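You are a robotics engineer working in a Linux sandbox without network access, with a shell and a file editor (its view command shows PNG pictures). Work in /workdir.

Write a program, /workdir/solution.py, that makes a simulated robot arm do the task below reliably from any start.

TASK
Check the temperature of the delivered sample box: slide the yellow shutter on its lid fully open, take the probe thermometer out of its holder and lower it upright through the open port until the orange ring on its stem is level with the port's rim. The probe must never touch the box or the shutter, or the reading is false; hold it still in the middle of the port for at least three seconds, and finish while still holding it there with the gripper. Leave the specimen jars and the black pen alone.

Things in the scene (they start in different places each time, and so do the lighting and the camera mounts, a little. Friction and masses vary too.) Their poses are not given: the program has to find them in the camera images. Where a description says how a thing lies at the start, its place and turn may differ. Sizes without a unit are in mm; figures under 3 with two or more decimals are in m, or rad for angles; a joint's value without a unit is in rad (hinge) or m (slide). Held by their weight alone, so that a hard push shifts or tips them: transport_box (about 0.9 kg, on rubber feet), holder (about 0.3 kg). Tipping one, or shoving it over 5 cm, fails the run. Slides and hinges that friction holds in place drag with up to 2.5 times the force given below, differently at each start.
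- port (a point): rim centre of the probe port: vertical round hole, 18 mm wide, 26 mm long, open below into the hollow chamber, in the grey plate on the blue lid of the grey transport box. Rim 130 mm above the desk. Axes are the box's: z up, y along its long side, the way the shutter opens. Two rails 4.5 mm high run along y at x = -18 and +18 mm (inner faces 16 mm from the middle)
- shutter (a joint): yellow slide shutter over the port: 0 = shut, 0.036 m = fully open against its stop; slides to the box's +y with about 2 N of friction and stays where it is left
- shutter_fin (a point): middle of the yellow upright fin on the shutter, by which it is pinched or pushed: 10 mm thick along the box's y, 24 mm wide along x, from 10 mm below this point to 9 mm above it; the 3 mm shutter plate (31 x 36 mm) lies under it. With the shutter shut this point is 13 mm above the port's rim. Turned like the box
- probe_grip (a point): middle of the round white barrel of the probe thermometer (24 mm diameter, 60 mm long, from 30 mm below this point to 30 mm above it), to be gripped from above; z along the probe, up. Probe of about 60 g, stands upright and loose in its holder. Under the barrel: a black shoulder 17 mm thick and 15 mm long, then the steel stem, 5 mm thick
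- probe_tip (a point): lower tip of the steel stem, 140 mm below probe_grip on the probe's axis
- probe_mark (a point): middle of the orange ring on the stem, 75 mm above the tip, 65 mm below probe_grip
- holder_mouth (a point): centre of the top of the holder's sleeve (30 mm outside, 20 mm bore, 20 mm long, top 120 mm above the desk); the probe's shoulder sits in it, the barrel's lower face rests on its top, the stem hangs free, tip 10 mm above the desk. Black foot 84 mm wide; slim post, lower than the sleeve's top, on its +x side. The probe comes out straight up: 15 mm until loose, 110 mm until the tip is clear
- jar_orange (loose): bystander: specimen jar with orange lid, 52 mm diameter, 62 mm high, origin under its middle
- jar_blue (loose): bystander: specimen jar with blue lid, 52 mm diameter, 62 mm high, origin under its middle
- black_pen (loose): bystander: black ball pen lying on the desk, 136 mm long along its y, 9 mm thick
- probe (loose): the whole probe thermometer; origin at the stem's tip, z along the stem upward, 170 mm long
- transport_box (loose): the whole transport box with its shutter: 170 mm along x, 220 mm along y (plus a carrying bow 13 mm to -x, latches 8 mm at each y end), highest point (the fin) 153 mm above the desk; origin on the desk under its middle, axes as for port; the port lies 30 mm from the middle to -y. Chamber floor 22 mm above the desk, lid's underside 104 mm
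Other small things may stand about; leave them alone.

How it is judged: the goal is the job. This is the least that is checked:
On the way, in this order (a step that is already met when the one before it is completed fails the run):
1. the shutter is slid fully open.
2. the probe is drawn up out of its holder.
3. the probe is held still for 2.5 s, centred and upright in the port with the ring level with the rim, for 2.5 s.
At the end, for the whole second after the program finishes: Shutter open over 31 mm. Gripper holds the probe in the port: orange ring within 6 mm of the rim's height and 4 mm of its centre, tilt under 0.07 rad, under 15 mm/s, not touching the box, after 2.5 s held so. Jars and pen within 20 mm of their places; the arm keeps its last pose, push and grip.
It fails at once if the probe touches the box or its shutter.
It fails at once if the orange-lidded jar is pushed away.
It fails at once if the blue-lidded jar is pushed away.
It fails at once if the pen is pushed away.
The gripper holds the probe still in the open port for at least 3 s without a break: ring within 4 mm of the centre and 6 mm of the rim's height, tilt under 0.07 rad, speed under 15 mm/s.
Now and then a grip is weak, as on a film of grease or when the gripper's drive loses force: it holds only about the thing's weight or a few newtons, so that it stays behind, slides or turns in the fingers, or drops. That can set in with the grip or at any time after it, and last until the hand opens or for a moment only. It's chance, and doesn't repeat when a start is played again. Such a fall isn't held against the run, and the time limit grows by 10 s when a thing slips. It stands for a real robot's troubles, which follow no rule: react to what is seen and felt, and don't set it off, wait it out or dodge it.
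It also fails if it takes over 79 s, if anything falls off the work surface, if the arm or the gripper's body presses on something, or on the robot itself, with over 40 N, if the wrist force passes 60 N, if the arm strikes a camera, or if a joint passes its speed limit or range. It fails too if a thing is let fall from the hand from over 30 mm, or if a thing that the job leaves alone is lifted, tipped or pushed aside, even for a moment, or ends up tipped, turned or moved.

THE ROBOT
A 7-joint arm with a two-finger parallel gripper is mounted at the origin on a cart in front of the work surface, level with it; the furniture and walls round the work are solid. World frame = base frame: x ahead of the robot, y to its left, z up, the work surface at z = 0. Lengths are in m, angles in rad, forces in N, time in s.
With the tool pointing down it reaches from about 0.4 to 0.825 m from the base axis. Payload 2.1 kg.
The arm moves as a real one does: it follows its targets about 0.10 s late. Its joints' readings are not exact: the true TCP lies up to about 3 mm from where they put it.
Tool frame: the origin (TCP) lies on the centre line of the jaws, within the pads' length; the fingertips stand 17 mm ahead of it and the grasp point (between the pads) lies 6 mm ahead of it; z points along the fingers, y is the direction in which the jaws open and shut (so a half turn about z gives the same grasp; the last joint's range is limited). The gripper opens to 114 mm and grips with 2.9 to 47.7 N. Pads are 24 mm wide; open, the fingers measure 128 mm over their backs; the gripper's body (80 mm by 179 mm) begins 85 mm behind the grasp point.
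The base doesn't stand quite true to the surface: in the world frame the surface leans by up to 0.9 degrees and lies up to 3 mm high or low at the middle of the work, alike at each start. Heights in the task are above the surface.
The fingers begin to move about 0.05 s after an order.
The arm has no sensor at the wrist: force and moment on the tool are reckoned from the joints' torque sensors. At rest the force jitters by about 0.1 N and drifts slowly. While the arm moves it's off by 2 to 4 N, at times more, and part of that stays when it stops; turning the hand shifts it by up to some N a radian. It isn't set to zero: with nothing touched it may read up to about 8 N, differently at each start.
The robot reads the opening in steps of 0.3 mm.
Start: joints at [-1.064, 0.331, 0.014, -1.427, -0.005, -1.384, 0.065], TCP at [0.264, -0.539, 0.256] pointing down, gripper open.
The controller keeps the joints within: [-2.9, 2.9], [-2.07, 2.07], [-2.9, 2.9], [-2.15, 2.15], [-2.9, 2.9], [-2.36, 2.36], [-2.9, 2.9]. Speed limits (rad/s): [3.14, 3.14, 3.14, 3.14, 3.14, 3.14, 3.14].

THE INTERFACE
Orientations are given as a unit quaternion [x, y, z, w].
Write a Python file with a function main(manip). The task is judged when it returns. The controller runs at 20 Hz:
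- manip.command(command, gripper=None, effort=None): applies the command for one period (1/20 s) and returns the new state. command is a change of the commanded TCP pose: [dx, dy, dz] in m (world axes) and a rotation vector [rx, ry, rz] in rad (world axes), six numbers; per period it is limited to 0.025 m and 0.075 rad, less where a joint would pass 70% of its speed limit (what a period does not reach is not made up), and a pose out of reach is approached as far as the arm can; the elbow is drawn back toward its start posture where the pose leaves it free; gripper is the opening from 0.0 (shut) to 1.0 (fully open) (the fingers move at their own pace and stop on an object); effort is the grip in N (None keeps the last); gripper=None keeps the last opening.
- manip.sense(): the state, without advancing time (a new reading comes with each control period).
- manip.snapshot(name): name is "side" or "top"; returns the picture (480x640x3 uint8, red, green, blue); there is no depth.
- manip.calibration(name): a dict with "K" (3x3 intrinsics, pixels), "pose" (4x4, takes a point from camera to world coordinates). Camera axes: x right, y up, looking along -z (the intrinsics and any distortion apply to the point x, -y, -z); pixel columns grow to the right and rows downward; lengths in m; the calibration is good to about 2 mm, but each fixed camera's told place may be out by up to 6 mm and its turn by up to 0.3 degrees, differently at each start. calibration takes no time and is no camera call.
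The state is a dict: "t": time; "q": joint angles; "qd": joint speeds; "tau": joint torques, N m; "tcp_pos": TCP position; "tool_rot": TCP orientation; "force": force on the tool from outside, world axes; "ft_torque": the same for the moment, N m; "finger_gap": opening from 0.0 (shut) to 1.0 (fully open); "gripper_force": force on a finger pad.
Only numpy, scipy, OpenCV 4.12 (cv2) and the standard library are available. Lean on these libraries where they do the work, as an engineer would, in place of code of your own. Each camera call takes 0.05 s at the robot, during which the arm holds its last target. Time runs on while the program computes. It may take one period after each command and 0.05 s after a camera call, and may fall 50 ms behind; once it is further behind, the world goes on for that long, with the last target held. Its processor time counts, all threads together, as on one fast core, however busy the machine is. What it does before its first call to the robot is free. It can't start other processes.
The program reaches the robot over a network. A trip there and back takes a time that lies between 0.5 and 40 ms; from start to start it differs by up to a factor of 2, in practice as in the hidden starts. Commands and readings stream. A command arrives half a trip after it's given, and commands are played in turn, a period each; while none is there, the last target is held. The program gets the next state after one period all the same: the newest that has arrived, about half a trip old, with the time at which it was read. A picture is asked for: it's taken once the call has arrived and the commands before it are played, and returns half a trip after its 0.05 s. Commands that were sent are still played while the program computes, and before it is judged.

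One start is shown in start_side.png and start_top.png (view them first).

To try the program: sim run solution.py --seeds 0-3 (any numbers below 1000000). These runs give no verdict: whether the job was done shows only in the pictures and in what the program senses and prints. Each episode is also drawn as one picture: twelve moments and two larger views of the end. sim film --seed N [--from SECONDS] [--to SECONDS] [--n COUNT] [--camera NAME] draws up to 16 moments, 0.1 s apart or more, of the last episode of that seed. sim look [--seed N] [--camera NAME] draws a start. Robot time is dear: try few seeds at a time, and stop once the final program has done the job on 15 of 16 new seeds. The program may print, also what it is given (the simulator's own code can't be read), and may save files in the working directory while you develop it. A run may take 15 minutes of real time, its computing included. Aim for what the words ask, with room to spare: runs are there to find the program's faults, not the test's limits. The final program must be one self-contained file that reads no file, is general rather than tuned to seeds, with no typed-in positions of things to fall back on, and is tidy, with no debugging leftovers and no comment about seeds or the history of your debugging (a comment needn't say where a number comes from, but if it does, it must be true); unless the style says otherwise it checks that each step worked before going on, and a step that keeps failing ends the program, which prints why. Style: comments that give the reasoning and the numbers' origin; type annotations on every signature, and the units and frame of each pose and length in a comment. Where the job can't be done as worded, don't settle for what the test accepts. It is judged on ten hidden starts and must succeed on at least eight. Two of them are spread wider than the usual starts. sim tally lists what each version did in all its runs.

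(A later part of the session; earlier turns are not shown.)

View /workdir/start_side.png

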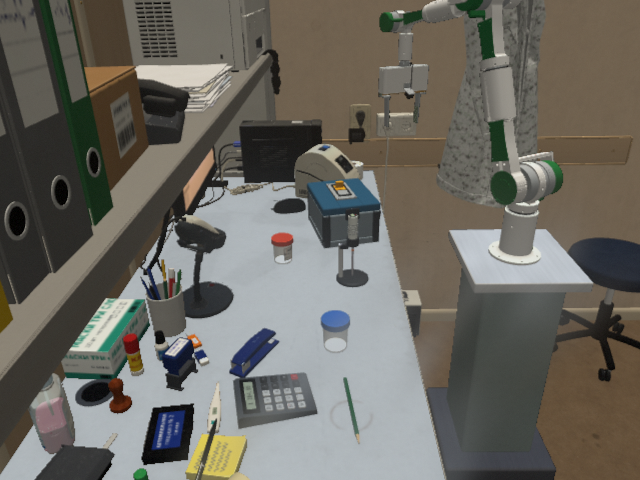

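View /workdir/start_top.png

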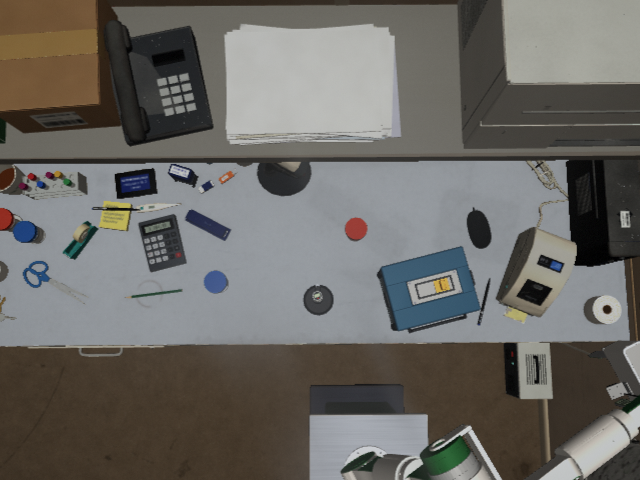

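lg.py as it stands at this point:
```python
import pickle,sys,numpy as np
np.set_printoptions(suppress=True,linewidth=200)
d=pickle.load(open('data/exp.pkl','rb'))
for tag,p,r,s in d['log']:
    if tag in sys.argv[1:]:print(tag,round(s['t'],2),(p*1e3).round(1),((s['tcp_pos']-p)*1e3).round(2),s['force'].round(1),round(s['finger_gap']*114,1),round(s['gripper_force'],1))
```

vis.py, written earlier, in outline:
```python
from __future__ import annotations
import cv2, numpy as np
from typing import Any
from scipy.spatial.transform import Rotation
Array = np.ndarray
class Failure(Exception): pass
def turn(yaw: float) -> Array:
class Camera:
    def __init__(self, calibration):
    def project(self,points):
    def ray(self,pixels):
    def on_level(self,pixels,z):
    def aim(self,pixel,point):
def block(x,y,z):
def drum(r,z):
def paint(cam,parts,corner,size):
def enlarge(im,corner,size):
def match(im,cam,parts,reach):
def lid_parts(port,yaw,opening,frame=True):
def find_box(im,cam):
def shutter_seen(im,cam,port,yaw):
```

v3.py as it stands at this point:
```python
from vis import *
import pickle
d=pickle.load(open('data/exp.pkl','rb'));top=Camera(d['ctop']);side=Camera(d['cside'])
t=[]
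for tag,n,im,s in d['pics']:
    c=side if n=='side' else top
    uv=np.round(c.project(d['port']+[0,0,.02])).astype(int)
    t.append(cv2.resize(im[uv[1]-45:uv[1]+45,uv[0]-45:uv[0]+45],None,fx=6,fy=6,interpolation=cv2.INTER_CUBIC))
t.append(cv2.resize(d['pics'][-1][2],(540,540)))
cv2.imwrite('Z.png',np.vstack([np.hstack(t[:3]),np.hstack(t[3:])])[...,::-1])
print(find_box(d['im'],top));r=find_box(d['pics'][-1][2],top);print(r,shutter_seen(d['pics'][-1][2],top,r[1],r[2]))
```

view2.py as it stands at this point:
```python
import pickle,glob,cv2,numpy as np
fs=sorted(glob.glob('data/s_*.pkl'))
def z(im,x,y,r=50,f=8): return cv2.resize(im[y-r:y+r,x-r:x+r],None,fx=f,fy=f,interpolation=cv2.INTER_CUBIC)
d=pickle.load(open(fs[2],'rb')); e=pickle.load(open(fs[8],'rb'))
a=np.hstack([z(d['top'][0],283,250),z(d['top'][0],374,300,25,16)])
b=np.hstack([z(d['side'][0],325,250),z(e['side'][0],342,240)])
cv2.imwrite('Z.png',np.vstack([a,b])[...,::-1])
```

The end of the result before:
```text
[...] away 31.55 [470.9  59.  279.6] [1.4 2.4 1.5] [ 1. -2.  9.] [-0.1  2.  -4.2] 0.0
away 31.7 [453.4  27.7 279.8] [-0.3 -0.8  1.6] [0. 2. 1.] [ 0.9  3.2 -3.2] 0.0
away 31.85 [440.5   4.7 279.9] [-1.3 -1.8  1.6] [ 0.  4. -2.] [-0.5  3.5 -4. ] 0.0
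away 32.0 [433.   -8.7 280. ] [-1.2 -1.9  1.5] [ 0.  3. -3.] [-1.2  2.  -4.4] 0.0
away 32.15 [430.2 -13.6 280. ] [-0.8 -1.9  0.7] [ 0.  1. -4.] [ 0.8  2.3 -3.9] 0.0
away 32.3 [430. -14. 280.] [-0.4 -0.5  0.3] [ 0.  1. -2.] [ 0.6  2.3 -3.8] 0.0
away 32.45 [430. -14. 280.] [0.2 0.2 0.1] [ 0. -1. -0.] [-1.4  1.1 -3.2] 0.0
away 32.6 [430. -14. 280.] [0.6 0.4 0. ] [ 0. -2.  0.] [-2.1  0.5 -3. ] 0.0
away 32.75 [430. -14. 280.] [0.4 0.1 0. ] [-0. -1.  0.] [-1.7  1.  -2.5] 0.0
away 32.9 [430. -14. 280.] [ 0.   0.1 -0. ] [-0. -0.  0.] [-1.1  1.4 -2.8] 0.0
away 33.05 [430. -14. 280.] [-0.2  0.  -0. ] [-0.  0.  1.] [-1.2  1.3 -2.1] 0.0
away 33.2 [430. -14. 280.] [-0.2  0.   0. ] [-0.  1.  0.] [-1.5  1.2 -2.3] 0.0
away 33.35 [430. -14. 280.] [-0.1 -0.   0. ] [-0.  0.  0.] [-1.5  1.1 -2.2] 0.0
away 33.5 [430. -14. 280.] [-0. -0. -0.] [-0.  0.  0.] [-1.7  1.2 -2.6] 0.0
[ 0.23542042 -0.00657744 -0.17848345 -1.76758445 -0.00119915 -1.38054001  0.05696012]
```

```bash
cd /workdir; cat > exp_body.py <<'E'

import pickle,time
DT=.05; UP=np.array([0,0,1.]); GAP=.114; TIP=.017
def down(yaw): return Rotation.from_euler('z',yaw)*Rotation.from_euler('x',np.pi)
class Arm:
    def __init__(s,m):
        s.m=m;s.state=m.sense();s.goal=s.pos.copy();s.goal_rot=s.rot;s.log=[];s.tag='';s.pics=[]
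    pos=property(lambda s:np.array(s.state['tcp_pos']));rot=property(lambda s:Rotation.from_quat(s.state['tool_rot']));gap=property(lambda s:s.state['finger_gap']*GAP)
    def step(s,dp=np.zeros(3),dr=np.zeros(3),gap=None,effort=None):
        s.goal=s.goal+dp;s.goal_rot=Rotation.from_rotvec(dr)*s.goal_rot
        s.state=s.m.command(np.r_[dp,dr],None if gap is None else gap/GAP,effort);s.log.append((s.tag,s.goal.copy(),s.goal_rot.as_quat(),s.state))
    def wait(s,t,**k):
        for _ in range(round(t/DT)):s.step(**k)
    def move(s,p,r=None,v=.25,**k):
        r=s.goal_rot if r is None else r
        d=p-s.goal;w=(r*s.goal_rot.inv()).as_rotvec();L=np.linalg.norm(d);T=max(L/v,np.linalg.norm(w)/.75,np.sqrt(5.8*L/1.),.2)
        u=np.linspace(0,1,int(T/DT)+2);f=np.diff(u**3*(10-15*u+6*u*u))
        for a in f: s.step(a*d,a*w,**k)
    def sync(s):
        s.wait(.5);P=[];Q=[]
        for i in range(6):s.step();P.append(s.pos);Q.append(s.state['tool_rot'])
        print('sync',(np.mean(P,0)-s.goal)*1e3);s.goal=np.mean(P,0);s.goal_rot=Rotation.from_quat(Q).mean()
    def pic(s,n):
        im=s.m.snapshot(n);s.state=s.m.sense();s.pics.append((s.tag,n,im,s.state));return im
    def touch_down(s,floor):
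        while s.goal[2]>floor:
            s.step(-UP*.0006)
            if s.state['gripper_force']>.15:return s.pos[2]-TIP
        raise Failure('no touch')
    def feel(s,side,start,rate):
        g=start
        while g>.008:
            g-=rate*DT;s.step(gap=g,effort=2.9)
            if s.state['gripper_force']>.05:
                y=s.rot.apply([0,1,0]);y*=np.sign(y@side)
                p=s.pos+s.rot.apply([0,0,.012])+y*s.gap/2;print('feel',p*1e3,s.gap,s.state['gripper_force']);s.wait(.15,gap=s.gap+.008);return p
        raise Failure('no feel')
def main(m):
    top=Camera(m.calibration('top'));side=Camera(m.calibration('side'));a=Arm(m);im=a.pic('top');ims=a.pic('side')
    sc,port,yaw,_=find_box(im,top);foot=find_probe(im,top)[0][1];op=shutter_seen(im,top,port,yaw)[0]
    port0=port.copy();ppx=top.project(port);fpx=top.project(np.r_[foot[:2],.18])
    R=turn(yaw);ex,ey=R[:,0],R[:,1];out={}
    try:
        a.tag='go';a.sync();fin=port+ey*op+UP*.022
        across=down(yaw-np.pi/2 if np.arctan2(port[1],port[0])<yaw else yaw+np.pi/2)
        a.move(np.r_[fin[:2],.27],across,gap=0.);a.move(fin+UP*(TIP+.012));a.wait(.3)
        a.tag='z';fin[2]=a.touch_down(fin[2]+TIP-.012);print('fin top',fin[2])
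        a.tag='x';a.move(fin+UP*(TIP+.008));a.move(fin+UP*(TIP+.008)+ex*.016,gap=.1);a.wait(.4);a.move(fin+UP*(TIP-.010)+ex*.016);a.wait(.1)
        p=a.feel(-ex,.092,.04);fin+=ex*((p-fin)@ex+.012)
        a.tag='turn';a.move(fin+UP*(TIP+.01),gap=.08);a.move(fin+UP*(TIP+.01)+ey*.016,down(yaw));a.move(fin+UP*(TIP-.012)+ey*.016);a.wait(.1)
        a.tag='y';p=a.feel(-ey,.078,.04);fin+=ey*((p-fin)@ey+.005)
        port=fin-ey*op-UP*.022;print('cam err',(port-port0)*1e3);top.aim(ppx,port)
        a.tag='pinch';a.move(fin+UP*(TIP-.014));a.wait(.1);a.wait(.5,gap=0.,effort=25);f0=a.state['force'].copy();p0=a.pos
        a.tag='press'
        pz=lambda:-UP*np.clip((15-(a.state['force']-f0)[2])*6e-5,-.0006,.0006)
        for i in range(14):a.step(pz())
        a.tag='slide';need=.036-op
        for i in range(70):
            a.step(pz()+ey*.001);d=(a.pos-p0)@ey;F=-(a.state['force']-f0)@ey
            if (d>need-.004 and F>9) or d>need+.002 or (a.goal-p0)@ey>need+.014:break
        print('slid',d,need,F)
        a.tag='unload';a.wait(.15);g=a.pos;a.move(np.r_[g[:2],a.goal[2]]);a.move(g);a.wait(.3,gap=.04)
        a.tag='y2';fin=fin+ey*d;a.move(fin+UP*(TIP-.012)+ey*.006);a.wait(.3);p=a.feel(-ey,.032,.016);yend=p@ey+.005-.036
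        a.tag='view';a.move(np.r_[a.goal[:2],.26]);a.move(np.array([.4,port[1]+.27*np.sign(foot[1]-port[1]),.33]),down(0));a.wait(.2)
        im=a.pic('top');a.pic('side');sc,p2,yaw2,_=find_box(im,top);print('box shift',(p2-port)*1e3,yaw2-yaw,'opening',shutter_seen(im,top,p2,yaw2),'y diff',yend-p2@ey)
        port[:2]=p2[:2];port+=ey*(yend-port@ey)
        v=side.place-port;hy=np.arctan2(-v[0],v[1]);grip=top.on_level(fpx,port[2]+.05)-UP*.03
        a.tag='approach';a.move(grip+UP*.08,down(hy),gap=.06);a.move(grip-UP*.0+UP*.006);a.wait(.4);a.pic('side')
        a.tag='grip'
        for g in np.arange(.04,.02,-.002):a.step(gap=g,effort=2.9)
        a.wait(.4,gap=0.,effort=30);a.pic('side')
        a.tag='lift';a.move(a.goal+UP*.03,v=.04);a.wait(.2);a.pic('side');a.move(a.goal+UP*.16,v=.1);a.wait(.2);a.pic('side')
        a.tag='carry';a.move(np.r_[port[:2],a.goal[2]],v=.15);a.wait(.2);a.pic('side');a.move(port+UP*(.146+.03));a.wait(.5);a.pic('side');a.wait(.3);a.pic('side')
        a.tag='insert'
        for i in range(3):a.move(a.goal-UP*.035,v=.025);a.wait(.1);a.pic('side')
        a.tag='hold';a.wait(1);a.pic('side');a.pic('top')
    finally:
        pickle.dump(dict(log=a.log,pics=a.pics,port=port,yaw=yaw,foot=foot,ctop=m.calibration('top'),cside=m.calibration('side')),open('data/exp.pkl','wb'))
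E
cat vis.py exp_body.py > exp.py; sim run exp.py --seeds 2; cp data/exp.pkl data/e2.pkl; python3 lg.py pinch press slide unload grip insert hold | awk 'NR%2==0'
```

```text
seed 2: ran (39.18 s, 0.26 s of it while the program computed)
  peaks (forces smoothed over 0.04 s; joint_speed as a share of its limit): {'wrist_N': 16.47, 'joint_speed': 0.44}
  printed:
    sync [-0.0974412   0.01051943 -0.03059484]
    fin top 0.15018876514470614
    feel [540.30487772 202.04699252 148.83998349] 0.06173912277611415 0.30850608833134174
    feel [550.23706443 195.1569004  147.92365248] 0.03962790206094769 0.2924472000449896
    cam err [-4.49251777  0.0158143  -1.81123486]
    slid 0.03260710000903791 0.03249999999999997 6.909021829757051
    feel [559.00766765 222.24708441 147.9875017 ] 0.025269966531618816 0.11339160148054361
    box shift [-4.5944746  -2.97008999  1.81123486] -0.00771544399406876 opening (np.float64(0.03575000000000005), np.float64(0.03550000000000003)) y diff 0.00026150298213267753
seed 2 drawn, picture: /workdir/pics/film_14_2.png
1 run
pinch 13.87 [557.  213.9 154.9] [0.22 0.86 4.94] [ 1.3 -0.2 -4.2] 47.1 0.0
pinch 13.97 [554.3 205.8 153.9] [1.93 8.04 5.48] [ 0.7  1.9 -4.4] 47.7 0.0
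pinch 14.07 [552.3 200.2 153.2] [0.78 6.43 5.26] [ 0.9  2.4 -3.7] 47.7 0.0
pinch 14.17 [552.2 199.8 153.2] [-2.34 -1.86  4.84] [ 2.2  0.6 -2.5] 47.7 0.0
pinch 14.27 [552.2 199.8 153.2] [-1.61 -3.52  4.78] [ 0.7  2.4 -4. ] 47.7 0.0
pinch 14.37 [552.2 199.8 153.2] [-1.26 -3.85  4.77] [ 0.5  2.4 -3.6] 41.1 0.0
pinch 14.47 [552.2 199.8 153.2] [-1.21 -3.45  4.69] [ 0.7  2.3 -3.7] 28.4 0.0
pinch 14.57 [552.2 199.8 153.2] [-0.92 -2.21  4.61] [-0.6  3.8 -2.5] 15.2 0.3
pinch 14.67 [552.2 199.8 153.2] [-0.04  0.13  4.58] [ 1.7  0.9 -3.2] 9.8 25.0
press 14.77 [552.2 199.8 152.6] [-0.07  0.12  5.2 ] [ 2.2  1.  -5.6] 9.8 25.0
press 14.87 [552.2 199.8 151.4] [-0.05  0.06  6.35] [ 1.5  1.7 -2.7] 9.8 25.0
press 14.97 [552.2 199.8 150.2] [-0.05  0.02  7.48] [1.5 2.8 0.3] 9.8 25.0
press 15.07 [552.2 199.8 149.1] [-0.04  0.    8.47] [0.  3.6 4.3] 9.8 25.0
press 15.17 [552.2 199.8 148.5] [-0.02 -0.01  9.07] [-1.3  3.2  6.5] 9.8 25.0
press 15.27 [552.2 199.8 148.1] [-0.01 -0.01  9.46] [-1.5  3.   7.7] 9.8 25.0
press 15.37 [552.2 199.8 147.8] [-0.02 -0.01  9.73] [-1.4  3.3  8.3] 9.8 25.0
slide 15.47 [552.5 200.7 147.6] [-0.34 -0.96  9.94] [-1.3  3.3  9.1] 9.8 25.0
slide 15.57 [553.2 202.6 147.4] [-1.   -2.81 10.06] [-1.5  3.1  9.6] 9.8 25.0
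slide 15.67 [553.8 204.5 147.3] [-1.66 -4.64 10.17] [-0.8  2.1  8.5] 9.8 25.0
slide 15.77 [554.5 206.4 147.1] [-2.29 -6.48 10.43] [-0.7  1.6  8. ] 9.8 25.0
slide 15.87 [555.1 208.3 146.8] [-2.87 -8.31 10.67] [-2.5  1.8  9.5] 9.8 25.0
slide 15.97 [555.7 210.2 146.8] [ -3.43 -10.13  10.66] [-4.2  0.6 11.8] 9.8 25.1
slide 16.07 [556.4 212.1 147.1] [ -4.   -11.98  10.39] [-6.2 -0.2 13.3] 9.8 25.1
slide 16.17 [557.  214.  147.4] [ -4.53 -13.8   10.01] [-7.  -0.8 13.4] 9.8 25.1
slide 16.27 [557.7 215.9 147.8] [ -4.77 -14.52   9.65] [-5.7 -2.4 11.2] 9.8 25.1
slide 16.37 [558.3 217.8 147.9] [ -4.79 -14.56   9.55] [-5.8 -2.  10.3] 9.8 25.1
slide 16.47 [559.  219.7 147.9] [ -4.86 -14.75   9.57] [-5.2 -2.2 10.4] 9.8 25.1
slide 16.57 [559.6 221.5 147.9] [ -4.86 -14.72   9.56] [-6.  -1.7 11.1] 9.8 25.1
slide 16.67 [560.2 223.4 148. ] [ -4.85 -14.67   9.48] [-5.8 -2.6  9.8] 9.8 25.1
slide 16.77 [560.9 225.3 147.9] [ -4.86 -14.66   9.53] [-6.6 -4.1 10. ] 9.8 25.1
slide 16.87 [561.5 227.2 147.9] [ -4.84 -14.59   9.57] [-7. -4. 10.] 9.8 25.1
slide 16.97 [562.2 229.1 147.9] [ -4.82 -14.51   9.51] [-6.1 -4.1 10.4] 9.8 25.1
slide 17.07 [562.8 231.  147.8] [ -4.82 -14.48   9.59] [-6.  -3.3  9. ] 9.8 25.1
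slide 17.17 [563.5 232.9 147.7] [ -4.81 -14.41   9.68] [-7.3 -3.   9.4] 9.8 25.1
slide 17.27 [564.1 234.8 147.6] [ -4.77 -14.27   9.76] [-6.3 -3.1  9.5] 9.8 25.1
slide 17.37 [564.7 236.7 147.6] [ -4.74 -14.11   9.79] [-6.8 -2.3 10.6] 9.8 25.1
slide 17.47 [565.4 238.6 147.5] [ -4.71 -13.99   9.82] [-5.6 -2.7  8.3] 9.8 25.1
slide 17.57 [566.  240.5 147.3] [ -4.71 -13.96  10.  ] [-6.2 -2.8  9.6] 9.8 25.1
slide 17.67 [566.7 242.4 147.3] [ -4.67 -13.79  10.01] [-5.9 -3.  10.4] 9.8 25.1
slide 17.77 [567.3 244.3 147.3] [ -4.62 -13.61   9.97] [-6.3 -2.5 10.7] 9.8 25.1
unload 17.87 [567.3 244.3 147.3] [ -4.43 -13.08   9.96] [-7.7 -3.8 11.8] 9.8 25.1
unload 17.97 [567.2 243.8 147.3] [ -4.26 -12.64   9.96] [-7.6 -3.4 11.6] 9.8 25.1
unload 18.07 [565.1 237.7 147.3] [-2.21 -6.56  9.96] [-7.6 -3.4 11.8] 9.8 25.1
unload 18.17 [563.1 231.6 147.3] [-0.34 -0.57  9.97] [-3.1 -0.8 11.4] 9.8 25.1
unload 18.27 [562.9 231.2 147.9] [-0.31 -0.33  9.43] [-0.7  2.8 10.5] 9.8 25.0
unload 18.37 [562.9 231.2 154.1] [-0.32 -0.36  3.32] [-1.2  3.3  6. ] 9.8 25.0
unload 18.47 [562.9 231.2 157.3] [-0.8  -0.72  0.39] [ 3.2  4.7 -5.2] 9.8 25.0
unload 18.57 [562.9 231.2 157.3] [-4.46 -3.85  0.75] [ 0.9  2.7 -4.5] 11.2 0.0
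unload 18.67 [562.9 231.2 157.3] [-4.36 -4.84  2.43] [ 1.   0.7 -4.1] 22.1 0.0
unload 18.77 [562.9 231.2 157.3] [-2.89 -4.94  3.33] [-0.5  2.3 -4.5] 35.3 0.0
grip 24.78 [425.6 -14.2 154.2] [-1.23 -2.89  4.72] [-0.3  0.8 -1.9] 58.6 0.0
grip 24.88 [425.6 -14.2 154.2] [-1.3  -2.9   4.67] [-0.1  0.6 -1.6] 47.4 0.0
grip 24.98 [425.6 -14.2 154.2] [-1.3  -2.91  4.67] [ 0.1  0.3 -1.6] 35.6 0.0
grip 25.08 [425.6 -14.2 154.2] [-1.3  -2.91  4.67] [ 0.2  0.5 -1.9] 29.9 0.0
grip 25.18 [425.6 -14.2 154.2] [-1.3  -2.78  4.66] [ 0.3  0.7 -2.7] 25.6 0.0
grip 25.28 [425.6 -14.2 154.2] [-1.29 -2.81  4.67] [ 0.1  0.6 -2.9] 23.5 30.0
grip 25.38 [425.6 -14.2 154.2] [-1.29 -2.81  4.67] [ 0.1  0.5 -3. ] 23.5 30.0
grip 25.48 [425.6 -14.2 154.2] [-1.29 -2.81  4.67] [-0.   0.6 -3. ] 23.5 30.0
grip 25.58 [425.6 -14.2 154.2] [-1.29 -2.8   4.65] [ 0.1  0.5 -2.3] 23.5 30.0
insert 32.03 [546.6 193.7 304.1] [-1.82 -2.5   3.99] [-0.2  2.7 -3.3] 23.5 30.0
insert 32.13 [546.6 193.7 303.4] [-1.78 -2.49  4.58] [-0.   2.5 -3.6] 23.5 30.0
insert 32.23 [546.6 193.7 301.8] [-1.41 -2.33  5.99] [-0.5  2.6 -2.9] 23.5 30.0
insert 32.33 [546.6 193.7 299.1] [-0.59 -1.99  8.31] [-0.   1.6 -3.5] 23.5 30.0
insert 32.43 [546.6 193.7 295.6] [-0.2  -1.82  9.66] [-3.1  1.1 -2.5] 23.5 30.0
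insert 32.53 [546.6 193.7 291.3] [-0.57 -1.96  9.88] [-1.8  1.2 -2.2] 23.5 30.0
insert 32.63 [546.6 193.7 286.7] [-0.86 -2.08  9.89] [-1.3 -0.  -2.4] 23.5 30.0
insert 32.73 [546.6 193.7 282.1] [-1.04 -2.16  9.68] [-1.   2.  -2.4] 23.5 30.0
insert 32.83 [546.6 193.7 277.8] [-1.15 -2.2   9.19] [-0.3  2.1 -2.5] 23.5 30.0
insert 32.93 [546.6 193.7 274.3] [-1.22 -2.23  8.44] [ 0.   1.8 -2.3] 23.5 30.0
insert 33.03 [546.6 193.7 271.6] [-1.25 -2.25  7.47] [-0.5  2.  -0.8] 23.5 30.0
insert 33.13 [546.6 193.7 270. ] [-1.27 -2.25  6.42] [-1.5  1.2 -3.2] 23.5 30.0
insert 33.23 [546.6 193.7 269.3] [-1.26 -2.26  5.47] [-1.6  0.3 -2.2] 23.5 30.0
insert 33.33 [546.6 193.7 269.2] [-1.25 -2.26  4.85] [-1.4  0.8 -2. ] 23.5 30.0
insert 33.43 [546.6 193.7 269.2] [-1.23 -2.25  4.69] [-1.4  0.9 -2.4] 23.5 30.0
insert 33.6 [546.6 193.7 269.1] [-1.29 -2.28  4.71] [-1.7  1.1 -2.2] 23.5 30.0
insert 33.7 [546.6 193.7 268.4] [-1.25 -2.26  5.25] [-1.8  0.7 -2. ] 23.5 30.0
insert 33.8 [546.6 193.7 267. ] [-1.15 -2.23  6.2 ] [-0.9  1.1 -1.7] 23.5 30.0
insert 33.9 [546.6 193.7 264.5] [-1.18 -2.23  7.13] [-1.5  0.6 -2.4] 23.5 30.0
insert 34.0 [546.6 193.7 261.2] [-1.2  -2.24  8.01] [-0.   0.4 -2.8] 23.5 30.0
insert 34.1 [546.6 193.7 257.2] [-1.22 -2.25  8.71] [ 0.8  1.9 -3.2] 23.5 30.0
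insert 34.2 [546.6 193.7 252.8] [-1.25 -2.25  9.15] [-0.7  1.2 -3.2] 23.5 30.0
insert 34.3 [546.6 193.7 248.3] [-1.26 -2.25  9.25] [ 1.   1.7 -3. ] 23.5 30.0
insert 34.4 [546.6 193.7 244.1] [-1.28 -2.26  9.02] [ 1.1  1.9 -3.2] 23.5 30.0
insert 34.5 [546.6 193.7 240.4] [-1.29 -2.26  8.46] [-0.3  0.6 -2.8] 23.5 30.0
insert 34.6 [546.6 193.7 237.5] [-1.29 -2.27  7.67] [-0.8  2.1 -2.1] 23.5 30.0
insert 34.7 [546.6 193.7 235.6] [-1.29 -2.26  6.73] [-1.3  2.1 -4. ] 23.5 30.0
insert 34.8 [546.6 193.7 234.5] [-1.28 -2.26  5.79] [-1.4  0.6 -3.5] 23.5 30.0
insert 34.9 [546.6 193.7 234.2] [-1.27 -2.26  5.05] [-1.4  0.1 -3.6] 23.5 30.0
insert 35.0 [546.6 193.7 234.2] [-1.24 -2.26  4.72] [-1.6  0.3 -2.7] 23.5 30.0
insert 35.17 [546.6 193.7 234.2] [-1.26 -2.27  4.66] [-1.5  0.4 -3.1] 23.5 30.0
insert 35.27 [546.6 193.7 233.9] [-1.26 -2.27  4.94] [-1.1  0.4 -2.9] 23.5 30.0
insert 35.37 [546.6 193.7 232.8] [-1.14 -2.22  5.74] [-0.8 -0.2 -3.4] 23.5 30.0
insert 35.47 [546.6 193.7 230.9] [-1.18 -2.24  6.62] [-1.2  0.3 -2.9] 23.5 30.0
insert 35.57 [546.6 193.7 228. ] [-1.2  -2.24  7.56] [-0.2  0.5 -4.2] 23.5 30.0
insert 35.67 [546.6 193.7 224.3] [-1.22 -2.25  8.38] [ 1.9  1.  -2.9] 23.5 30.0
insert 35.77 [546.6 193.7 220.1] [-1.24 -2.25  8.96] [ 1.2  2.3 -2.4] 23.5 30.0
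insert 35.87 [546.6 193.7 215.6] [-1.26 -2.26  9.24] [ 0.7  2.1 -3.3] 23.5 30.0
insert 35.97 [546.6 193.7 211.1] [-1.28 -2.26  9.17] [ 0.5  1.2 -3.5] 23.5 30.0
insert 36.07 [546.6 193.7 207.1] [-1.29 -2.26  8.77] [-1.5  1.7 -2.4] 23.5 30.0
insert 36.17 [546.6 193.7 203.8] [-1.29 -2.27  8.09] [-1.9  3.  -2.7] 23.5 30.0
insert 36.27 [546.6 193.7 201.4] [-1.3  -2.27  7.2 ] [-1.3  2.  -2.1] 23.5 30.0
insert 36.37 [546.6 193.7 199.9] [-1.29 -2.27  6.24] [-2.5  1.9 -2.6] 23.5 30.0
insert 36.47 [546.6 193.7 199.3] [-1.28 -2.27  5.38] [-2.8  1.3 -1.6] 23.5 30.0
insert 36.57 [546.6 193.7 199.2] [-1.25 -2.26  4.82] [-2.1  0.7 -2.1] 23.5 30.0
insert 36.67 [546.6 193.7 199.2] [-1.23 -2.25  4.69] [-1.9  0.4 -2.1] 23.5 30.0
hold 36.83 [546.6 193.7 199.2] [-1.25 -2.26  4.66] [-1.7  0.6 -2.3] 23.5 30.0
hold 36.93 [546.6 193.7 199.2] [-1.28 -2.27  4.63] [-1.7  0.6 -2.2] 23.5 30.0
hold 37.03 [546.6 193.7 199.2] [-1.3  -2.28  4.59] [-1.7  0.5 -2. ] 23.5 30.0
hold 37.13 [546.6 193.7 199.2] [-1.33 -2.29  4.55] [-1.3  0.9 -2. ] 23.5 30.0
hold 37.23 [546.6 193.7 199.2] [-1.36 -2.3   4.52] [-1.5  1.1 -2.2] 23.5 30.0
hold 37.33 [546.6 193.7 199.2] [-1.38 -2.32  4.49] [-1.3  1.2 -2.1] 23.5 30.0
hold 37.43 [546.6 193.7 199.2] [-1.41 -2.33  4.47] [-1.4  1.4 -2.1] 23.5 30.0
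hold 37.53 [546.6 193.7 199.2] [-1.43 -2.34  4.44] [-1.4  1.2 -1.9] 23.5 30.0
hold 37.63 [546.6 193.7 199.2] [-1.45 -2.34  4.42] [-1.2  1.2 -1.6] 23.5 30.0
hold 37.73 [546.6 193.7 199.2] [-1.48 -2.35  4.4 ] [-1.2  1.2 -1.7] 23.5 30.0
```

```bash
cd /workdir; cat > v3.py <<'E'
from vis import *
import pickle,sys
d=pickle.load(open(sys.argv[1],'rb'));top=Camera(d['ctop']);c=Camera(d['cside'])
t=[]
for tag,n,im,s in d['pics'][4:]:
    if n!='side':continue
    uv=np.round(c.project(s['tcp_pos']-[0,0,.07])).astype(int)
    t.append(cv2.resize(im[uv[1]-45:uv[1]+45,uv[0]-20:uv[0]+20],None,fx=7,fy=7,interpolation=cv2.INTER_CUBIC))
while len(t)<12:t.append(t[0]*0)
cv2.imwrite('Z.png',np.vstack([np.hstack(t[:6]),np.hstack(t[6:12])])[...,::-1])
S=[p[2].astype(int) for p in d['pics'] if p[1]=='side']
print([ (s[330:470,200:400]-S[0][330:470,200:400]).mean().round(2) for s in S]);print([np.abs(s[330:470,200:400]-S[0][330:470,200:400]).mean().round(2) for s in S])
E
python3 v3.py data/e2.pkl
```

View /workdir/Z.png

```text
[np.float64(0.0), np.float64(-0.32), np.float64(-0.47), np.float64(-0.47), np.float64(-0.66), np.float64(-0.34), np.float64(-0.62), np.float64(-0.86), np.float64(-0.89), np.float64(-0.99), np.float64(-1.1), np.float64(-0.58), np.float64(-0.58)]
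[np.float64(0.0), np.float64(0.88), np.float64(0.93), np.float64(0.94), np.float64(1.03), np.float64(0.89), np.float64(1.01), np.float64(1.16), np.float64(1.18), np.float64(1.25), np.float64(1.34), np.float64(0.99), np.float64(0.99)]
```

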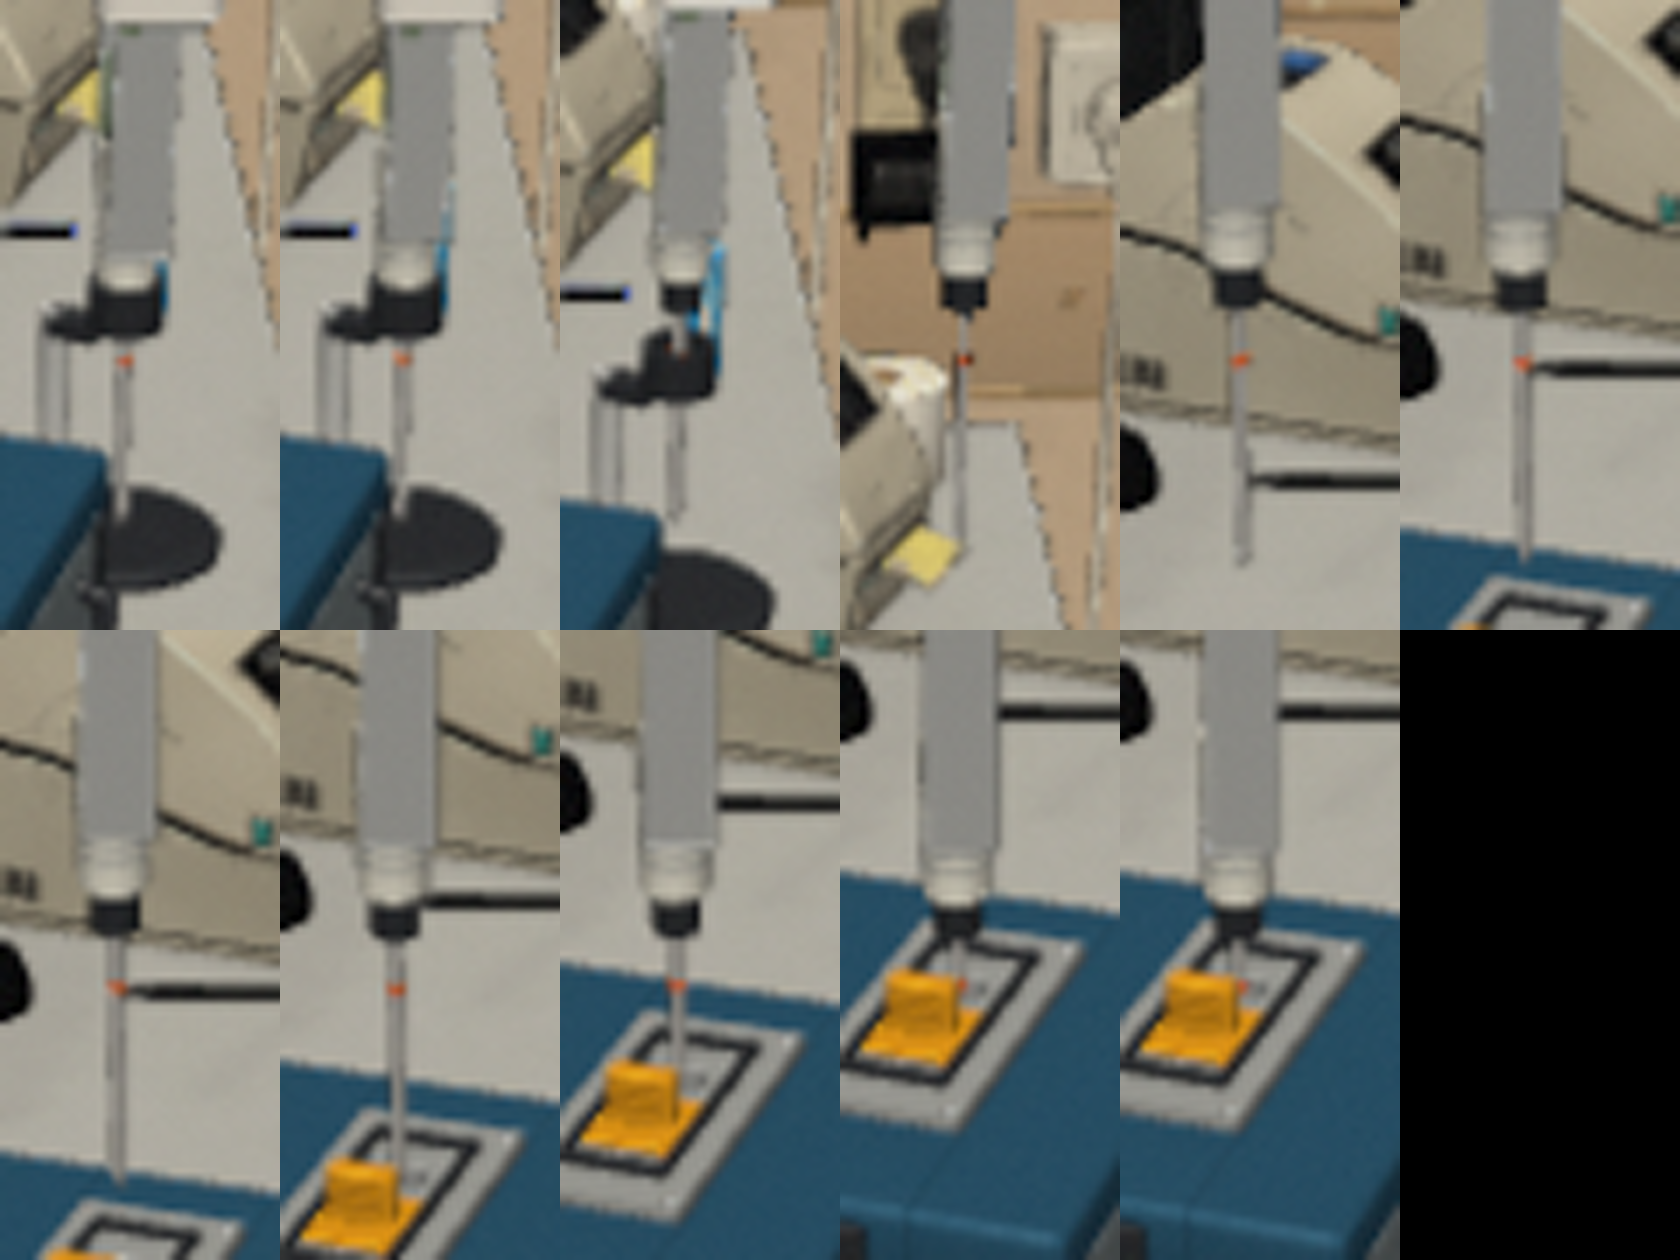

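```bash
cd /workdir; cat > solution.py <<'E'
"""Open the sample box's shutter and hold the probe thermometer in the port.

The cameras' told poses are out by up to 14 mm at the desk and the ring must end within 4 mm,
so the pictures only lead the fingers to the shutter's fin. Light touches then measure the fin
with the arm's own readings, and both cameras are re-aimed on that result. The probe is gripped
with the jaws along the side camera's line of sight: the pads fix it in that direction, and the
camera sees the three ways in which it can still sit wrong (aside, slid, turned).

Units are m, rad, N and s unless a comment says mm or pixels. Frames:
  world: the robot's base frame, as the arm's readings have it.
  box:   origin at the port's rim centre, y the way the shutter opens, z up.
  tool:  origin at the TCP, z along the fingers, y the way the jaws move.
"""
from __future__ import annotations

from dataclasses import dataclass
from typing import Any, Callable

import cv2
import numpy as np
from scipy.optimize import least_squares
from scipy.spatial.transform import Rotation
from scipy.special import ndtr

Array = np.ndarray
Colour = tuple[int, int, int]  # red, green, blue
Part = tuple[Array, Colour]  # a convex solid's corners (m) and its colour

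UP = np.array([0.0, 0.0, 1.0])  # world
ZERO = np.zeros(3)
PERIOD = 0.05  # s

# Sizes from the task's description, m.
FULL_GAP = 0.114  # between the open pads
FINGERTIP = 0.017  # tool z of the fingertips
GRASP = 0.006  # tool z of the grasp point
RIM_HEIGHT = 0.130  # the port's rim above the desk
PORT_OFFSET = 0.030  # from the port to the lid's middle, box y
FIN_TOP = 0.022  # box z
FIN_HALF_WIDTH = 0.012  # box x
FIN_HALF_THICKNESS = 0.005  # box y
STROKE = 0.036  # the shutter's travel, box y
CAP_HEIGHT = 0.180  # the standing probe's top above the desk
BARREL_HALF = 0.030  # from probe_grip to either end of the barrel
SHOULDER_END = 0.045  # below probe_grip, like the next two
RING = 0.065
TIP = 0.140

# Heights of the TCP above the port's rim, m.
TRAVEL = 0.14  # empty fingertips pass 70 mm above the standing probe
CARRY = 0.21  # the probe's tip passes 40 mm above the fin

# Forces, N.
LIGHT_GRIP = 2.9  # the gripper's least
FIRM_GRIP = 30.0
FULL_GRIP = 47.0  # about its most, for a probe that has slipped
PRESS = 15.0  # with the box's 9 N of weight, this makes its feet hold over twice as much

HOLD_TIME = 4.0  # s, one more than the task asks for
ZOOM = 6  # templates are matched to a sixth of a pixel

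# Colours as the pictures show them; matching is normalised, so only their ratios count.
BLUE, GREY, BLACK, WHITE = (52, 88, 108), (168, 168, 160), (40, 40, 40), (150, 145, 135)
YELLOW, OCHRE, GREEN, RED = (205, 160, 55), (170, 125, 35), (170, 185, 145), (150, 35, 30)


class Failure(Exception):
    """A step did not work; the message says why."""


class Dropped(Failure):
    """The probe is no longer between the pads."""


# ---------------------------------------------------------------- geometry and cameras


def turn(yaw: float) -> Array:
    """Matrix of a turn by yaw (rad) about z."""
    return Rotation.from_euler("z", yaw).as_matrix()


def pointing_down(yaw: float) -> Rotation:
    """Tool-to-world rotation, fingers down, jaws along the world's y turned by yaw (rad)."""
    return Rotation.from_euler("xz", [np.pi, yaw])


class Camera:
    """A pinhole camera. Points are in the world frame (m); pixels are (column, row)."""

    def __init__(self, calibration: dict[str, Any]) -> None:
        pose = np.array(calibration["pose"], float)  # camera to world
        self.K = np.array(calibration["K"], float)
        self.place = pose[:3, 3]
        self.axes = pose[:3, :3] * [1, -1, -1]  # right, down, ahead

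    def project(self, points: Array) -> Array:
        scaled = (points - self.place) @ self.axes @ self.K.T
        return scaled[..., :2] / scaled[..., 2:]

    def ray(self, pixels: Array) -> Array:
        ones = np.ones_like(pixels[..., :1])
        return np.concatenate([pixels, ones], -1) @ np.linalg.inv(self.K).T @ self.axes.T

    def on_plane(self, pixels: Array, point: Array, normal: Array = UP) -> Array:
        """Where the pixels' rays meet the plane through point."""
        rays = self.ray(pixels)
        return self.place + rays * ((point - self.place) @ normal / (rays @ normal))[..., None]

    def sample(self, image: Array, points: Array) -> Array:
        """The image's values at a two-dimensional grid of points."""
        pixels = self.project(points).astype(np.float32)
        return cv2.remap(image, pixels, None, cv2.INTER_LINEAR).astype(np.float32)

    def aim(self, pixel: Array, point: Array) -> None:
        """Turn the model so that pixel looks at point, which cancels its error near there."""
        fix, _ = Rotation.align_vectors([point - self.place], [self.ray(pixel)])
        self.axes = fix.as_matrix() @ self.axes


# ---------------------------------------------------------------- finding things


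@dataclass
class Box:
    port: Array  # rim centre, world, m
    yaw: float  # turn of the box frame about the world's z, rad
    opening: float  # the shutter's position, box y, m

    def at(self, x: float, y: float, z: float) -> Array:
        """A point of the box frame in the world frame, m."""
        return self.port + turn(self.yaw) @ [x, y, z]

    def axis(self, index: int) -> Array:
        """The box's x (0) or y (1) direction in the world frame."""
        return turn(self.yaw)[:, index]


def block(xs: tuple[float, ...], ys: tuple[float, ...], zs: tuple[float, ...]) -> Array:
    """Corners (m) of a cuboid whose bounds are given in mm."""
    return np.array([[x, y, z] for x in xs for y in ys for z in zs]) / 1000


def disc(radius: float, x: float = 0.0) -> Array:
    """Outline (m) of a level circle round (x, 0, 0); radius and x in mm."""
    angles = np.linspace(0, 2 * np.pi, 24, endpoint=False)
    return np.c_[x + radius * np.cos(angles), radius * np.sin(angles), 0 * angles] / 1000


def placed(parts: list[Part], origin: Array, yaw: float) -> list[Part]:
    """The parts turned by yaw (rad) and moved to origin (world, m)."""
    return [(corners @ turn(yaw).T + origin, colour) for corners, colour in parts]


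def lid_model(box: Box) -> list[Part]:
    """The lid's middle in the world frame, far parts first.

    Figures are mm in the box frame. The plate and the frame's ends were measured in top
    pictures; the rails, shutter and fin are as described.
    """
    y = box.opening * 1000
    return placed([
        (block((-40, 40), (-55, 95), (-3,)), BLUE),
        (block((-30, 30), (-45, 85), (-2, 0)), GREY),
        (block((-20, 20), (-28, -24), (0, 4.5)), BLACK),
        (block((-20, -16), (-28, 68), (0, 4.5)), BLACK),
        (block((16, 20), (-28, 68), (0, 4.5)), BLACK),
        (block((-15.5, 15.5), (y - 18, y + 18), (0, 3)), YELLOW),
        (block((-20, 20), (64, 68), (0, 4.5)), BLACK),
        (block((-12, 12), (y - 5, y + 5), (3, 22)), OCHRE),
    ], box.port, box.yaw)


def cap_model(centre: Array, yaw: float) -> list[Part]:
    """The probe's top at centre (world, m): rim, face, display and button, in mm as pictured."""
    return placed([
        (disc(13), WHITE),
        (disc(9.3), BLACK),
        (block((-2.5, 5.5), (-7, 7), (0,)), GREEN),
        (disc(2.3, -5.7), RED),
    ], centre, yaw)


def correlate(image: Array, template: Array, mask: Array) -> Array:
    """Normalised correlation under a mask; 0 where the image is blank."""
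    scores = cv2.matchTemplate(image, template, cv2.TM_CCOEFF_NORMED, mask=mask.astype(np.float32))
    return np.nan_to_num(scores, nan=0.0, posinf=0.0, neginf=0.0)


def match(image: Array, camera: Camera, parts: list[Part], reach: int) -> tuple[float, Array]:
    """Draw the parts and seek them within reach pixels: the score and the shift in pixels."""
    outline = camera.project(np.vstack([corners for corners, _ in parts]))
    corner = np.floor(outline.min(0))
    size = (np.ceil(outline.max(0)) - corner + 1).astype(int)
    drawing = np.zeros((size[1] * ZOOM, size[0] * ZOOM, 4), np.uint8)
    for corners, colour in parts:
        fine = (camera.project(corners) - corner + 0.5) * ZOOM - 0.5
        hull = cv2.convexHull(np.round(fine * 16).astype(np.int32))
        cv2.fillConvexPoly(drawing, hull, (*colour, 255), shift=4)
    drawing = cv2.GaussianBlur(drawing.astype(np.float32), (0, 0), 0.55 * ZOOM)  # the lens's blur
    patch = cv2.getRectSubPix(image, (size + 2 * reach).tolist(), (corner + (size - 1) / 2).tolist())
    patch = cv2.resize(patch.astype(np.float32), None, fx=ZOOM, fy=ZOOM, interpolation=cv2.INTER_CUBIC)
    scores = correlate(patch, drawing[..., :3].copy(), drawing[..., 3] > 225)
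    _, score, _, where = cv2.minMaxLoc(scores)
    return score, np.array(where) / ZOOM - reach


def shutter_opening(image: Array, camera: Camera, box: Box) -> float:
    """The middle of the yellow stretch between the rails, box y, m."""
    ys = np.arange(-0.024, 0.064, 0.0005)
    grid = np.array([[box.at(x, y, 0.003) for x in (-0.01, -0.005, 0, 0.005, 0.01)] for y in ys])
    red, _, blue = camera.sample(image, grid).mean(1).T
    yellowness = (red - blue) / (red + blue + 30)
    yellow = ys[yellowness > (yellowness.max() + np.percentile(yellowness, 25)) / 2]
    if len(yellow) == 0 or abs(yellow[-1] - yellow[0] - 0.036) > 0.006:  # its length is 36 mm
        raise Failure("the shutter is not to be seen on the lid")
    return float(yellow[0] + yellow[-1]) / 2


def find_box(image: Array, camera: Camera, rim_z: float) -> Box:
    """The box in a top picture; rim_z is the world height of the port's rim, m."""
    blue = cv2.inRange(cv2.cvtColor(image, cv2.COLOR_RGB2HSV), (90, 72, 30), (110, 255, 255))
    blue = cv2.morphologyEx(blue, cv2.MORPH_OPEN, np.ones((3, 3), np.uint8))
    best_score, best = 0.7, None  # the lid scores about 0.9
    for contour in cv2.findContours(blue, cv2.RETR_EXTERNAL, cv2.CHAIN_APPROX_NONE)[0]:
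        if cv2.contourArea(contour) < 3000:  # the lid covers about 5800 pixels
            continue
        edge = camera.on_plane(contour[:, 0], rim_z * UP)[:, :2]
        middle, (width, length), degrees = cv2.minAreaRect(edge.astype(np.float32))
        long_side = np.radians(degrees - 90 * (width > length))
        for yaw in (long_side, long_side - np.copysign(np.pi, long_side)):
            box = Box(np.r_[middle, rim_z] - turn(yaw)[:, 1] * PORT_OFFSET, yaw, 0.0)
            try:
                box.opening = shutter_opening(image, camera, box)
            except Failure:
                continue
            score, shift = match(image, camera, lid_model(box), 4)
            if score > best_score:
                box.port = camera.on_plane(camera.project(box.port) + shift, box.port)
                best_score, best = score, box
    if best is None:
        raise Failure("the box is not to be seen")
    best.opening = shutter_opening(image, camera, best)
    return best


def find_probe(image: Array, camera: Camera, desk_z: float) -> Array:
    """Pixel of the standing probe's top in a top picture; desk_z is the desk's world height, m.

    The holder's foot, a dark 84 mm disc, gives the candidates; the probe's cap decides.
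    """
    cell = 0.002  # m; the grid spans all of the desk that the arm reaches
    xs, ys = np.arange(0.25, 0.85, cell), np.arange(-0.6, 0.6, cell)
    grid = np.stack(np.meshgrid(xs, ys, [desk_z + 0.008], indexing="ij"), -1)[:, :, 0]
    half = 26  # cells
    radius = np.hypot(*np.mgrid[-half:half + 1, -half:half + 1]) * cell
    foot = np.clip((radius - 0.042) / 0.003 + 0.5, 0, 1).astype(np.float32)
    feet = correlate(camera.sample(image.max(2), grid), foot, (radius > 0.032) & (radius < 0.051))
    for _ in range(3):
        _, _, _, (column, row) = cv2.minMaxLoc(feet)
        cv2.circle(feet, (column, row), half, 0.0, -1)
        cap = np.r_[grid[row + half, column + half, :2], desk_z + CAP_HEIGHT]
        trials = [match(image, camera, cap_model(cap, yaw), 3) for yaw in np.arange(0, 2 * np.pi, 0.3)]
        score, shift = max(trials, key=lambda trial: trial[0])
        if score > 0.7:
            return camera.project(cap) + shift
    raise Failure("the probe is not to be seen standing in its holder")


# ---------------------------------------------------------------- the probe in the hand


@dataclass
class Seat:
    """How the probe sits between the pads; all zero is the ideal grip."""

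    aside: float = 0.0  # probe_grip from the grasp point along tool x, m
    slid: float = 0.0  # the same along tool z, m
    turned: float = 0.0  # the probe's axis from tool z about tool y, rad

    def point(self, depth: float) -> Array:
        """The point of the axis that lies depth (m) below probe_grip, tool frame, m."""
        return np.array([self.aside + depth * np.sin(self.turned), 0.0,
                         GRASP + self.slid + depth * np.cos(self.turned)])


class ProbeView:
    """One side picture, laid on the plane midway between the pads (tool y = 0).

    tcp and rot are the tool's pose in the world frame. What appears below the world height
    floor (m) may be hidden by the holder or the fin, and is left out.
    """

    def __init__(self, image: Array, camera: Camera, tcp: Array, rot: Rotation, floor: float) -> None:
        self.image, self.camera, self.floor = image, camera, floor
        self.tcp, self.axes = tcp, rot.as_matrix()
        sight = (tcp - camera.place) @ self.axes
        self.slope = abs(sight[2] / sight[1])  # what stands d nearer appears slope * d lower

    def search(self) -> Seat:
        """Grid search for a black shoulder under a white barrel, with an orange ring below."""
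        grids = np.meshgrid(np.arange(-0.012, 0.0121, 0.0015), np.arange(-0.009, 0.042, 0.0015),
                            np.arange(-0.3, 0.301, 0.02), indexing="ij")
        aside, slid, turned = (grid.reshape(len(grid), -1) for grid in grids)
        sin, cos = np.sin(turned), np.cos(turned)

        def colour(across: float, depth: float) -> Array:
            x, z = aside + depth * sin + across * cos, GRASP + slid + depth * cos - across * sin
            return self.camera.sample(self.image, self.tcp + np.dstack([x, 0 * x, z]) @ self.axes.T)

        def redness(across: float, depth: float) -> Array:
            return colour(across, depth) @ np.float32([1, -1, 0])

        step = BARREL_HALF + 0.011 * self.slope  # where white meets black
        white = np.mean([colour(u, step - 0.004).mean(2) for u in (-0.005, 0, 0.005)], 0)
        black = np.mean([colour(u, step + d).mean(2) for u in (-0.005, 0, 0.005) for d in (0.003, 0.009)], 0)
        ring = RING + 0.003 * self.slope
        orange = redness(0, ring) - np.maximum(redness(0, ring - 0.007), redness(0, ring + 0.007))
        contrast = (white - black) / (white + black + 20)
        score = np.minimum(contrast / 0.4, 1.2) + np.minimum(orange / 50, 1.2) - 0.5 * abs(turned)
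        best = np.unravel_index(np.argmax(score), score.shape)
        if contrast[best] < 0.15 or orange[best] < 12:
            raise Failure("the probe is not to be seen in the hand")
        return Seat(aside[best], slid[best], turned[best])

    def fit(self, guess: Seat) -> Seat:
        """Refine guess by least squares on the pixels: four plain cylinders on the background.

        Their colours are solved for, and the background is filled in from beside the probe.
        """
        ends = np.array([guess.point(0.0), guess.point(TIP)]) @ self.axes.T + self.tcp
        ends = self.camera.project(ends)
        low = np.maximum(ends.min(0) - 14, 0).astype(int)
        high = np.minimum(ends.max(0) + 14, self.image.shape[1::-1]).astype(int)
        patch = self.image[low[1]:high[1], low[0]:high[0]]
        pixels = np.dstack(np.meshgrid(np.arange(low[0], high[0]), np.arange(low[1], high[1])))
        world = self.camera.on_plane(pixels, self.tcp, self.axes[:, 1])
        tool = (world - self.tcp) @ self.axes

        def covers(seat: Seat, points: Array, swell: float = 0.0) -> Array:
            """Each point's share of stem, ring, shoulder and barrel, all swollen by swell (m)."""
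            blur = 0.0013  # m, about half a pixel
            x, z = points[..., 0] - seat.aside, points[..., 2] - GRASP - seat.slid
            across = x * np.cos(seat.turned) - z * np.sin(seat.turned)
            depth = x * np.sin(seat.turned) + z * np.cos(seat.turned)
            shares: list[Array] = []
            for radius, top, bottom in ((0.0025, 0, TIP), (0.003, RING - 0.002, RING + 0.002),
                                        (0.0085, 0, SHOULDER_END), (0.012, -BARREL_HALF, BARREL_HALF)):
                seen = depth - self.slope * np.sqrt(np.maximum(radius**2 - across**2, 0))
                wide = ndtr((across + radius + swell) / blur) - ndtr((across - radius - swell) / blur)
                tall = ndtr((seen - top + swell) / blur) - ndtr((seen - bottom - swell) / blur)
                shares = [share * (1 - wide * tall) for share in shares] + [wide * tall]
            return np.stack(shares, -1)

        near = covers(guess, tool, 0.004).sum(-1) > 0.5
        background = cv2.inpaint(patch.copy(), near.astype(np.uint8), 2, cv2.INPAINT_NS)
        below_finger = tool[..., 2] > FINGERTIP + 0.019 * self.slope + 0.004  # its back is 19 mm out
        used = near & below_finger & (world[..., 2] > self.floor)
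        points, behind = tool[used], background[used].astype(float)
        seen = patch[used] - behind
        start = np.array([guess.aside, guess.slid, guess.turned])
        scale = np.array([0.001, 0.001, 0.015])  # m, m, rad: each moves the ring by about 1 mm

        def residuals(change: Array) -> Array:
            shares = covers(Seat(*(start + change * scale)), points)
            target = seen + shares.sum(1, keepdims=True) * behind
            colours = np.linalg.solve(shares.T @ shares + 1e-3 * np.eye(4), shares.T @ target)
            # The weak pull toward the guess decides only what the picture leaves open.
            return np.r_[(target - shares @ colours).ravel(), 8 * change]

        result = least_squares(residuals, ZERO, loss="soft_l1", f_scale=15, xtol=0.01, ftol=1e-4, max_nfev=15)
        return Seat(*(start + result.x * scale))
E
cat > v4.py <<'E'
from solution import *
import solution
import pickle,glob,time,sys
om=solution.match;sc=[]
def m2(*a):
    r=om(*a);sc.append(round(r[0],2));return r
solution.match=m2
for f in sorted(glob.glob('data/s_*.pkl')):
    d=pickle.load(open(f,'rb'));top=Camera(d['ctop']);im=d['top'][0]
    sc.clear();t=time.process_time();b=find_box(im,top,.13);s1=list(sc);sc.clear();p=find_probe(im,top,0)
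    print(b,s1,top.on_plane(p,UP*.18).round(4),max(sc),len(sc),round(time.process_time()-t,2))
d=pickle.load(open('data/e2.pkl','rb'));side=Camera(d['cside']);box=Box(d['port'],d['yaw'],.036)
P=[p for p in d['pics'] if p[1]=='side']
s,sh=match(P[1][2],side,lid_model(box),14);print(s,sh);side.aim(side.project(box.port)+sh,box.port)
seat=Seat()
for tag,n,im,s in P[5:]:
    t=time.process_time();v=ProbeView(im,side,s['tcp_pos'],Rotation.from_quat(s['tool_rot']),box.port[2]+.013)
    g=v.search() if s['tcp_pos'][2]>.225 else seat
    t1=time.process_time();seat=v.fit(g);f=lambda s:np.round([s.aside*1e3,s.slid*1e3,s.turned*1e3,s.point(RING)[0]*1e3,s.point(TIP)[0]*1e3],1)
    print(tag,f(g),f(seat),round(t1-t,3),round(time.process_time()-t1,3))
E
python3 v4.py
```

```text
Box(port=array([0.49695371, 0.11392743, 0.13      ]), yaw=np.float64(-0.3902608245627021), opening=2.0816681711721685e-17) [0.95] [ 0.4852 -0.1824  0.18  ] 0.89 21 0.36
Box(port=array([ 0.55147523, -0.12212428,  0.13      ]), yaw=np.float64(0.3604173748082469), opening=0.004000000000000024) [0.94] [0.4908 0.1432 0.18  ] 0.91 21 0.32
Box(port=array([0.55563829, 0.19620801, 0.13      ]), yaw=np.float64(-0.328013162507626), opening=0.003500000000000024) [0.95] [ 0.4296 -0.0144  0.18  ] 0.82 21 0.31
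Box(port=array([ 0.50539203, -0.17315966,  0.13      ]), yaw=np.float64(-0.17400588561970629), opening=0.005000000000000025) [0.91] [0.558  0.1001 0.18  ] 0.89 21 0.32
Box(port=array([ 0.55229591, -0.19008469,  0.13      ]), yaw=np.float64(0.06833328059034058), opening=0.0030000000000000235) [0.93] [0.4348 0.0812 0.18  ] 0.91 21 0.32
Box(port=array([0.54481597, 0.17089324, 0.13      ]), yaw=np.float64(-0.338481116646346), opening=0.004250000000000025) [0.93] [ 0.5252 -0.0225  0.18  ] 0.88 21 0.34
Box(port=array([0.47789385, 0.16880065, 0.13      ]), yaw=np.float64(-0.09583904499062704), opening=0.0052500000000000255) [0.93] [ 0.4764 -0.136   0.18  ] 0.9 21 0.32
Box(port=array([ 0.57851664, -0.16641391,  0.13      ]), yaw=np.float64(0.21974381312905414), opening=0.004250000000000025) [0.93] [0.4872 0.2149 0.18  ] 0.91 21 0.31
Box(port=array([ 0.47451593, -0.04481764,  0.13      ]), yaw=np.float64(-0.2173399107710941), opening=0.002250000000000023) [0.93] [0.496  0.1628 0.18  ] 0.9 21 0.33
Box(port=array([0.54581855, 0.15144844, 0.13      ]), yaw=np.float64(0.23039863795251359), opening=0.0007500000000000215) [0.93] [ 0.4457 -0.2241  0.18  ] 0.91 21 0.33
Box(port=array([0.53356992, 0.10015507, 0.13      ]), yaw=np.float64(-0.28214806905622686), opening=0.003750000000000024) [0.94] [ 0.408  -0.2057  0.18  ] 0.9 21 0.31
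Box(port=array([0.54361555, 0.15470917, 0.13      ]), yaw=np.float64(-0.3742621506301601), opening=0.0015000000000000221) [0.95] [ 0.4536 -0.1484  0.18  ] 0.88 21 0.32
0.9303604960441589 [-3.          3.66666667]
lift [-0.   4.5  0.   0.   0. ] [  0.9   4.  -15.9  -0.2  -1.4] 0.011 0.008
carry [-0.  3.  0.  0.  0.] [  0.9   4.4 -13.2   0.   -1. ] 0.01 0.01
carry [-0.  3.  0.  0.  0.] [  1.7   4.1 -17.2   0.6  -0.7] 0.012 0.009
carry [  3.    4.5 -40.    0.4  -2.6] [  1.4   4.2 -11.2   0.7  -0.2] 0.011 0.009
insert [-0.  3.  0.  0.  0.] [  2.    3.9 -22.6   0.5  -1.2] 0.011 0.007
insert [-0.  3.  0.  0.  0.] [  1.5   3.6 -17.2   0.4  -0.9] 0.011 0.008
insert [  1.5   3.6 -17.2   0.4  -0.9] [0.5 3.9 0.8 0.5 0.6] 0.0 0.007
hold [0.5 3.9 0.8 0.5 0.6] [0.6 3.7 4.2 0.9 1.2] 0.0 0.007
```

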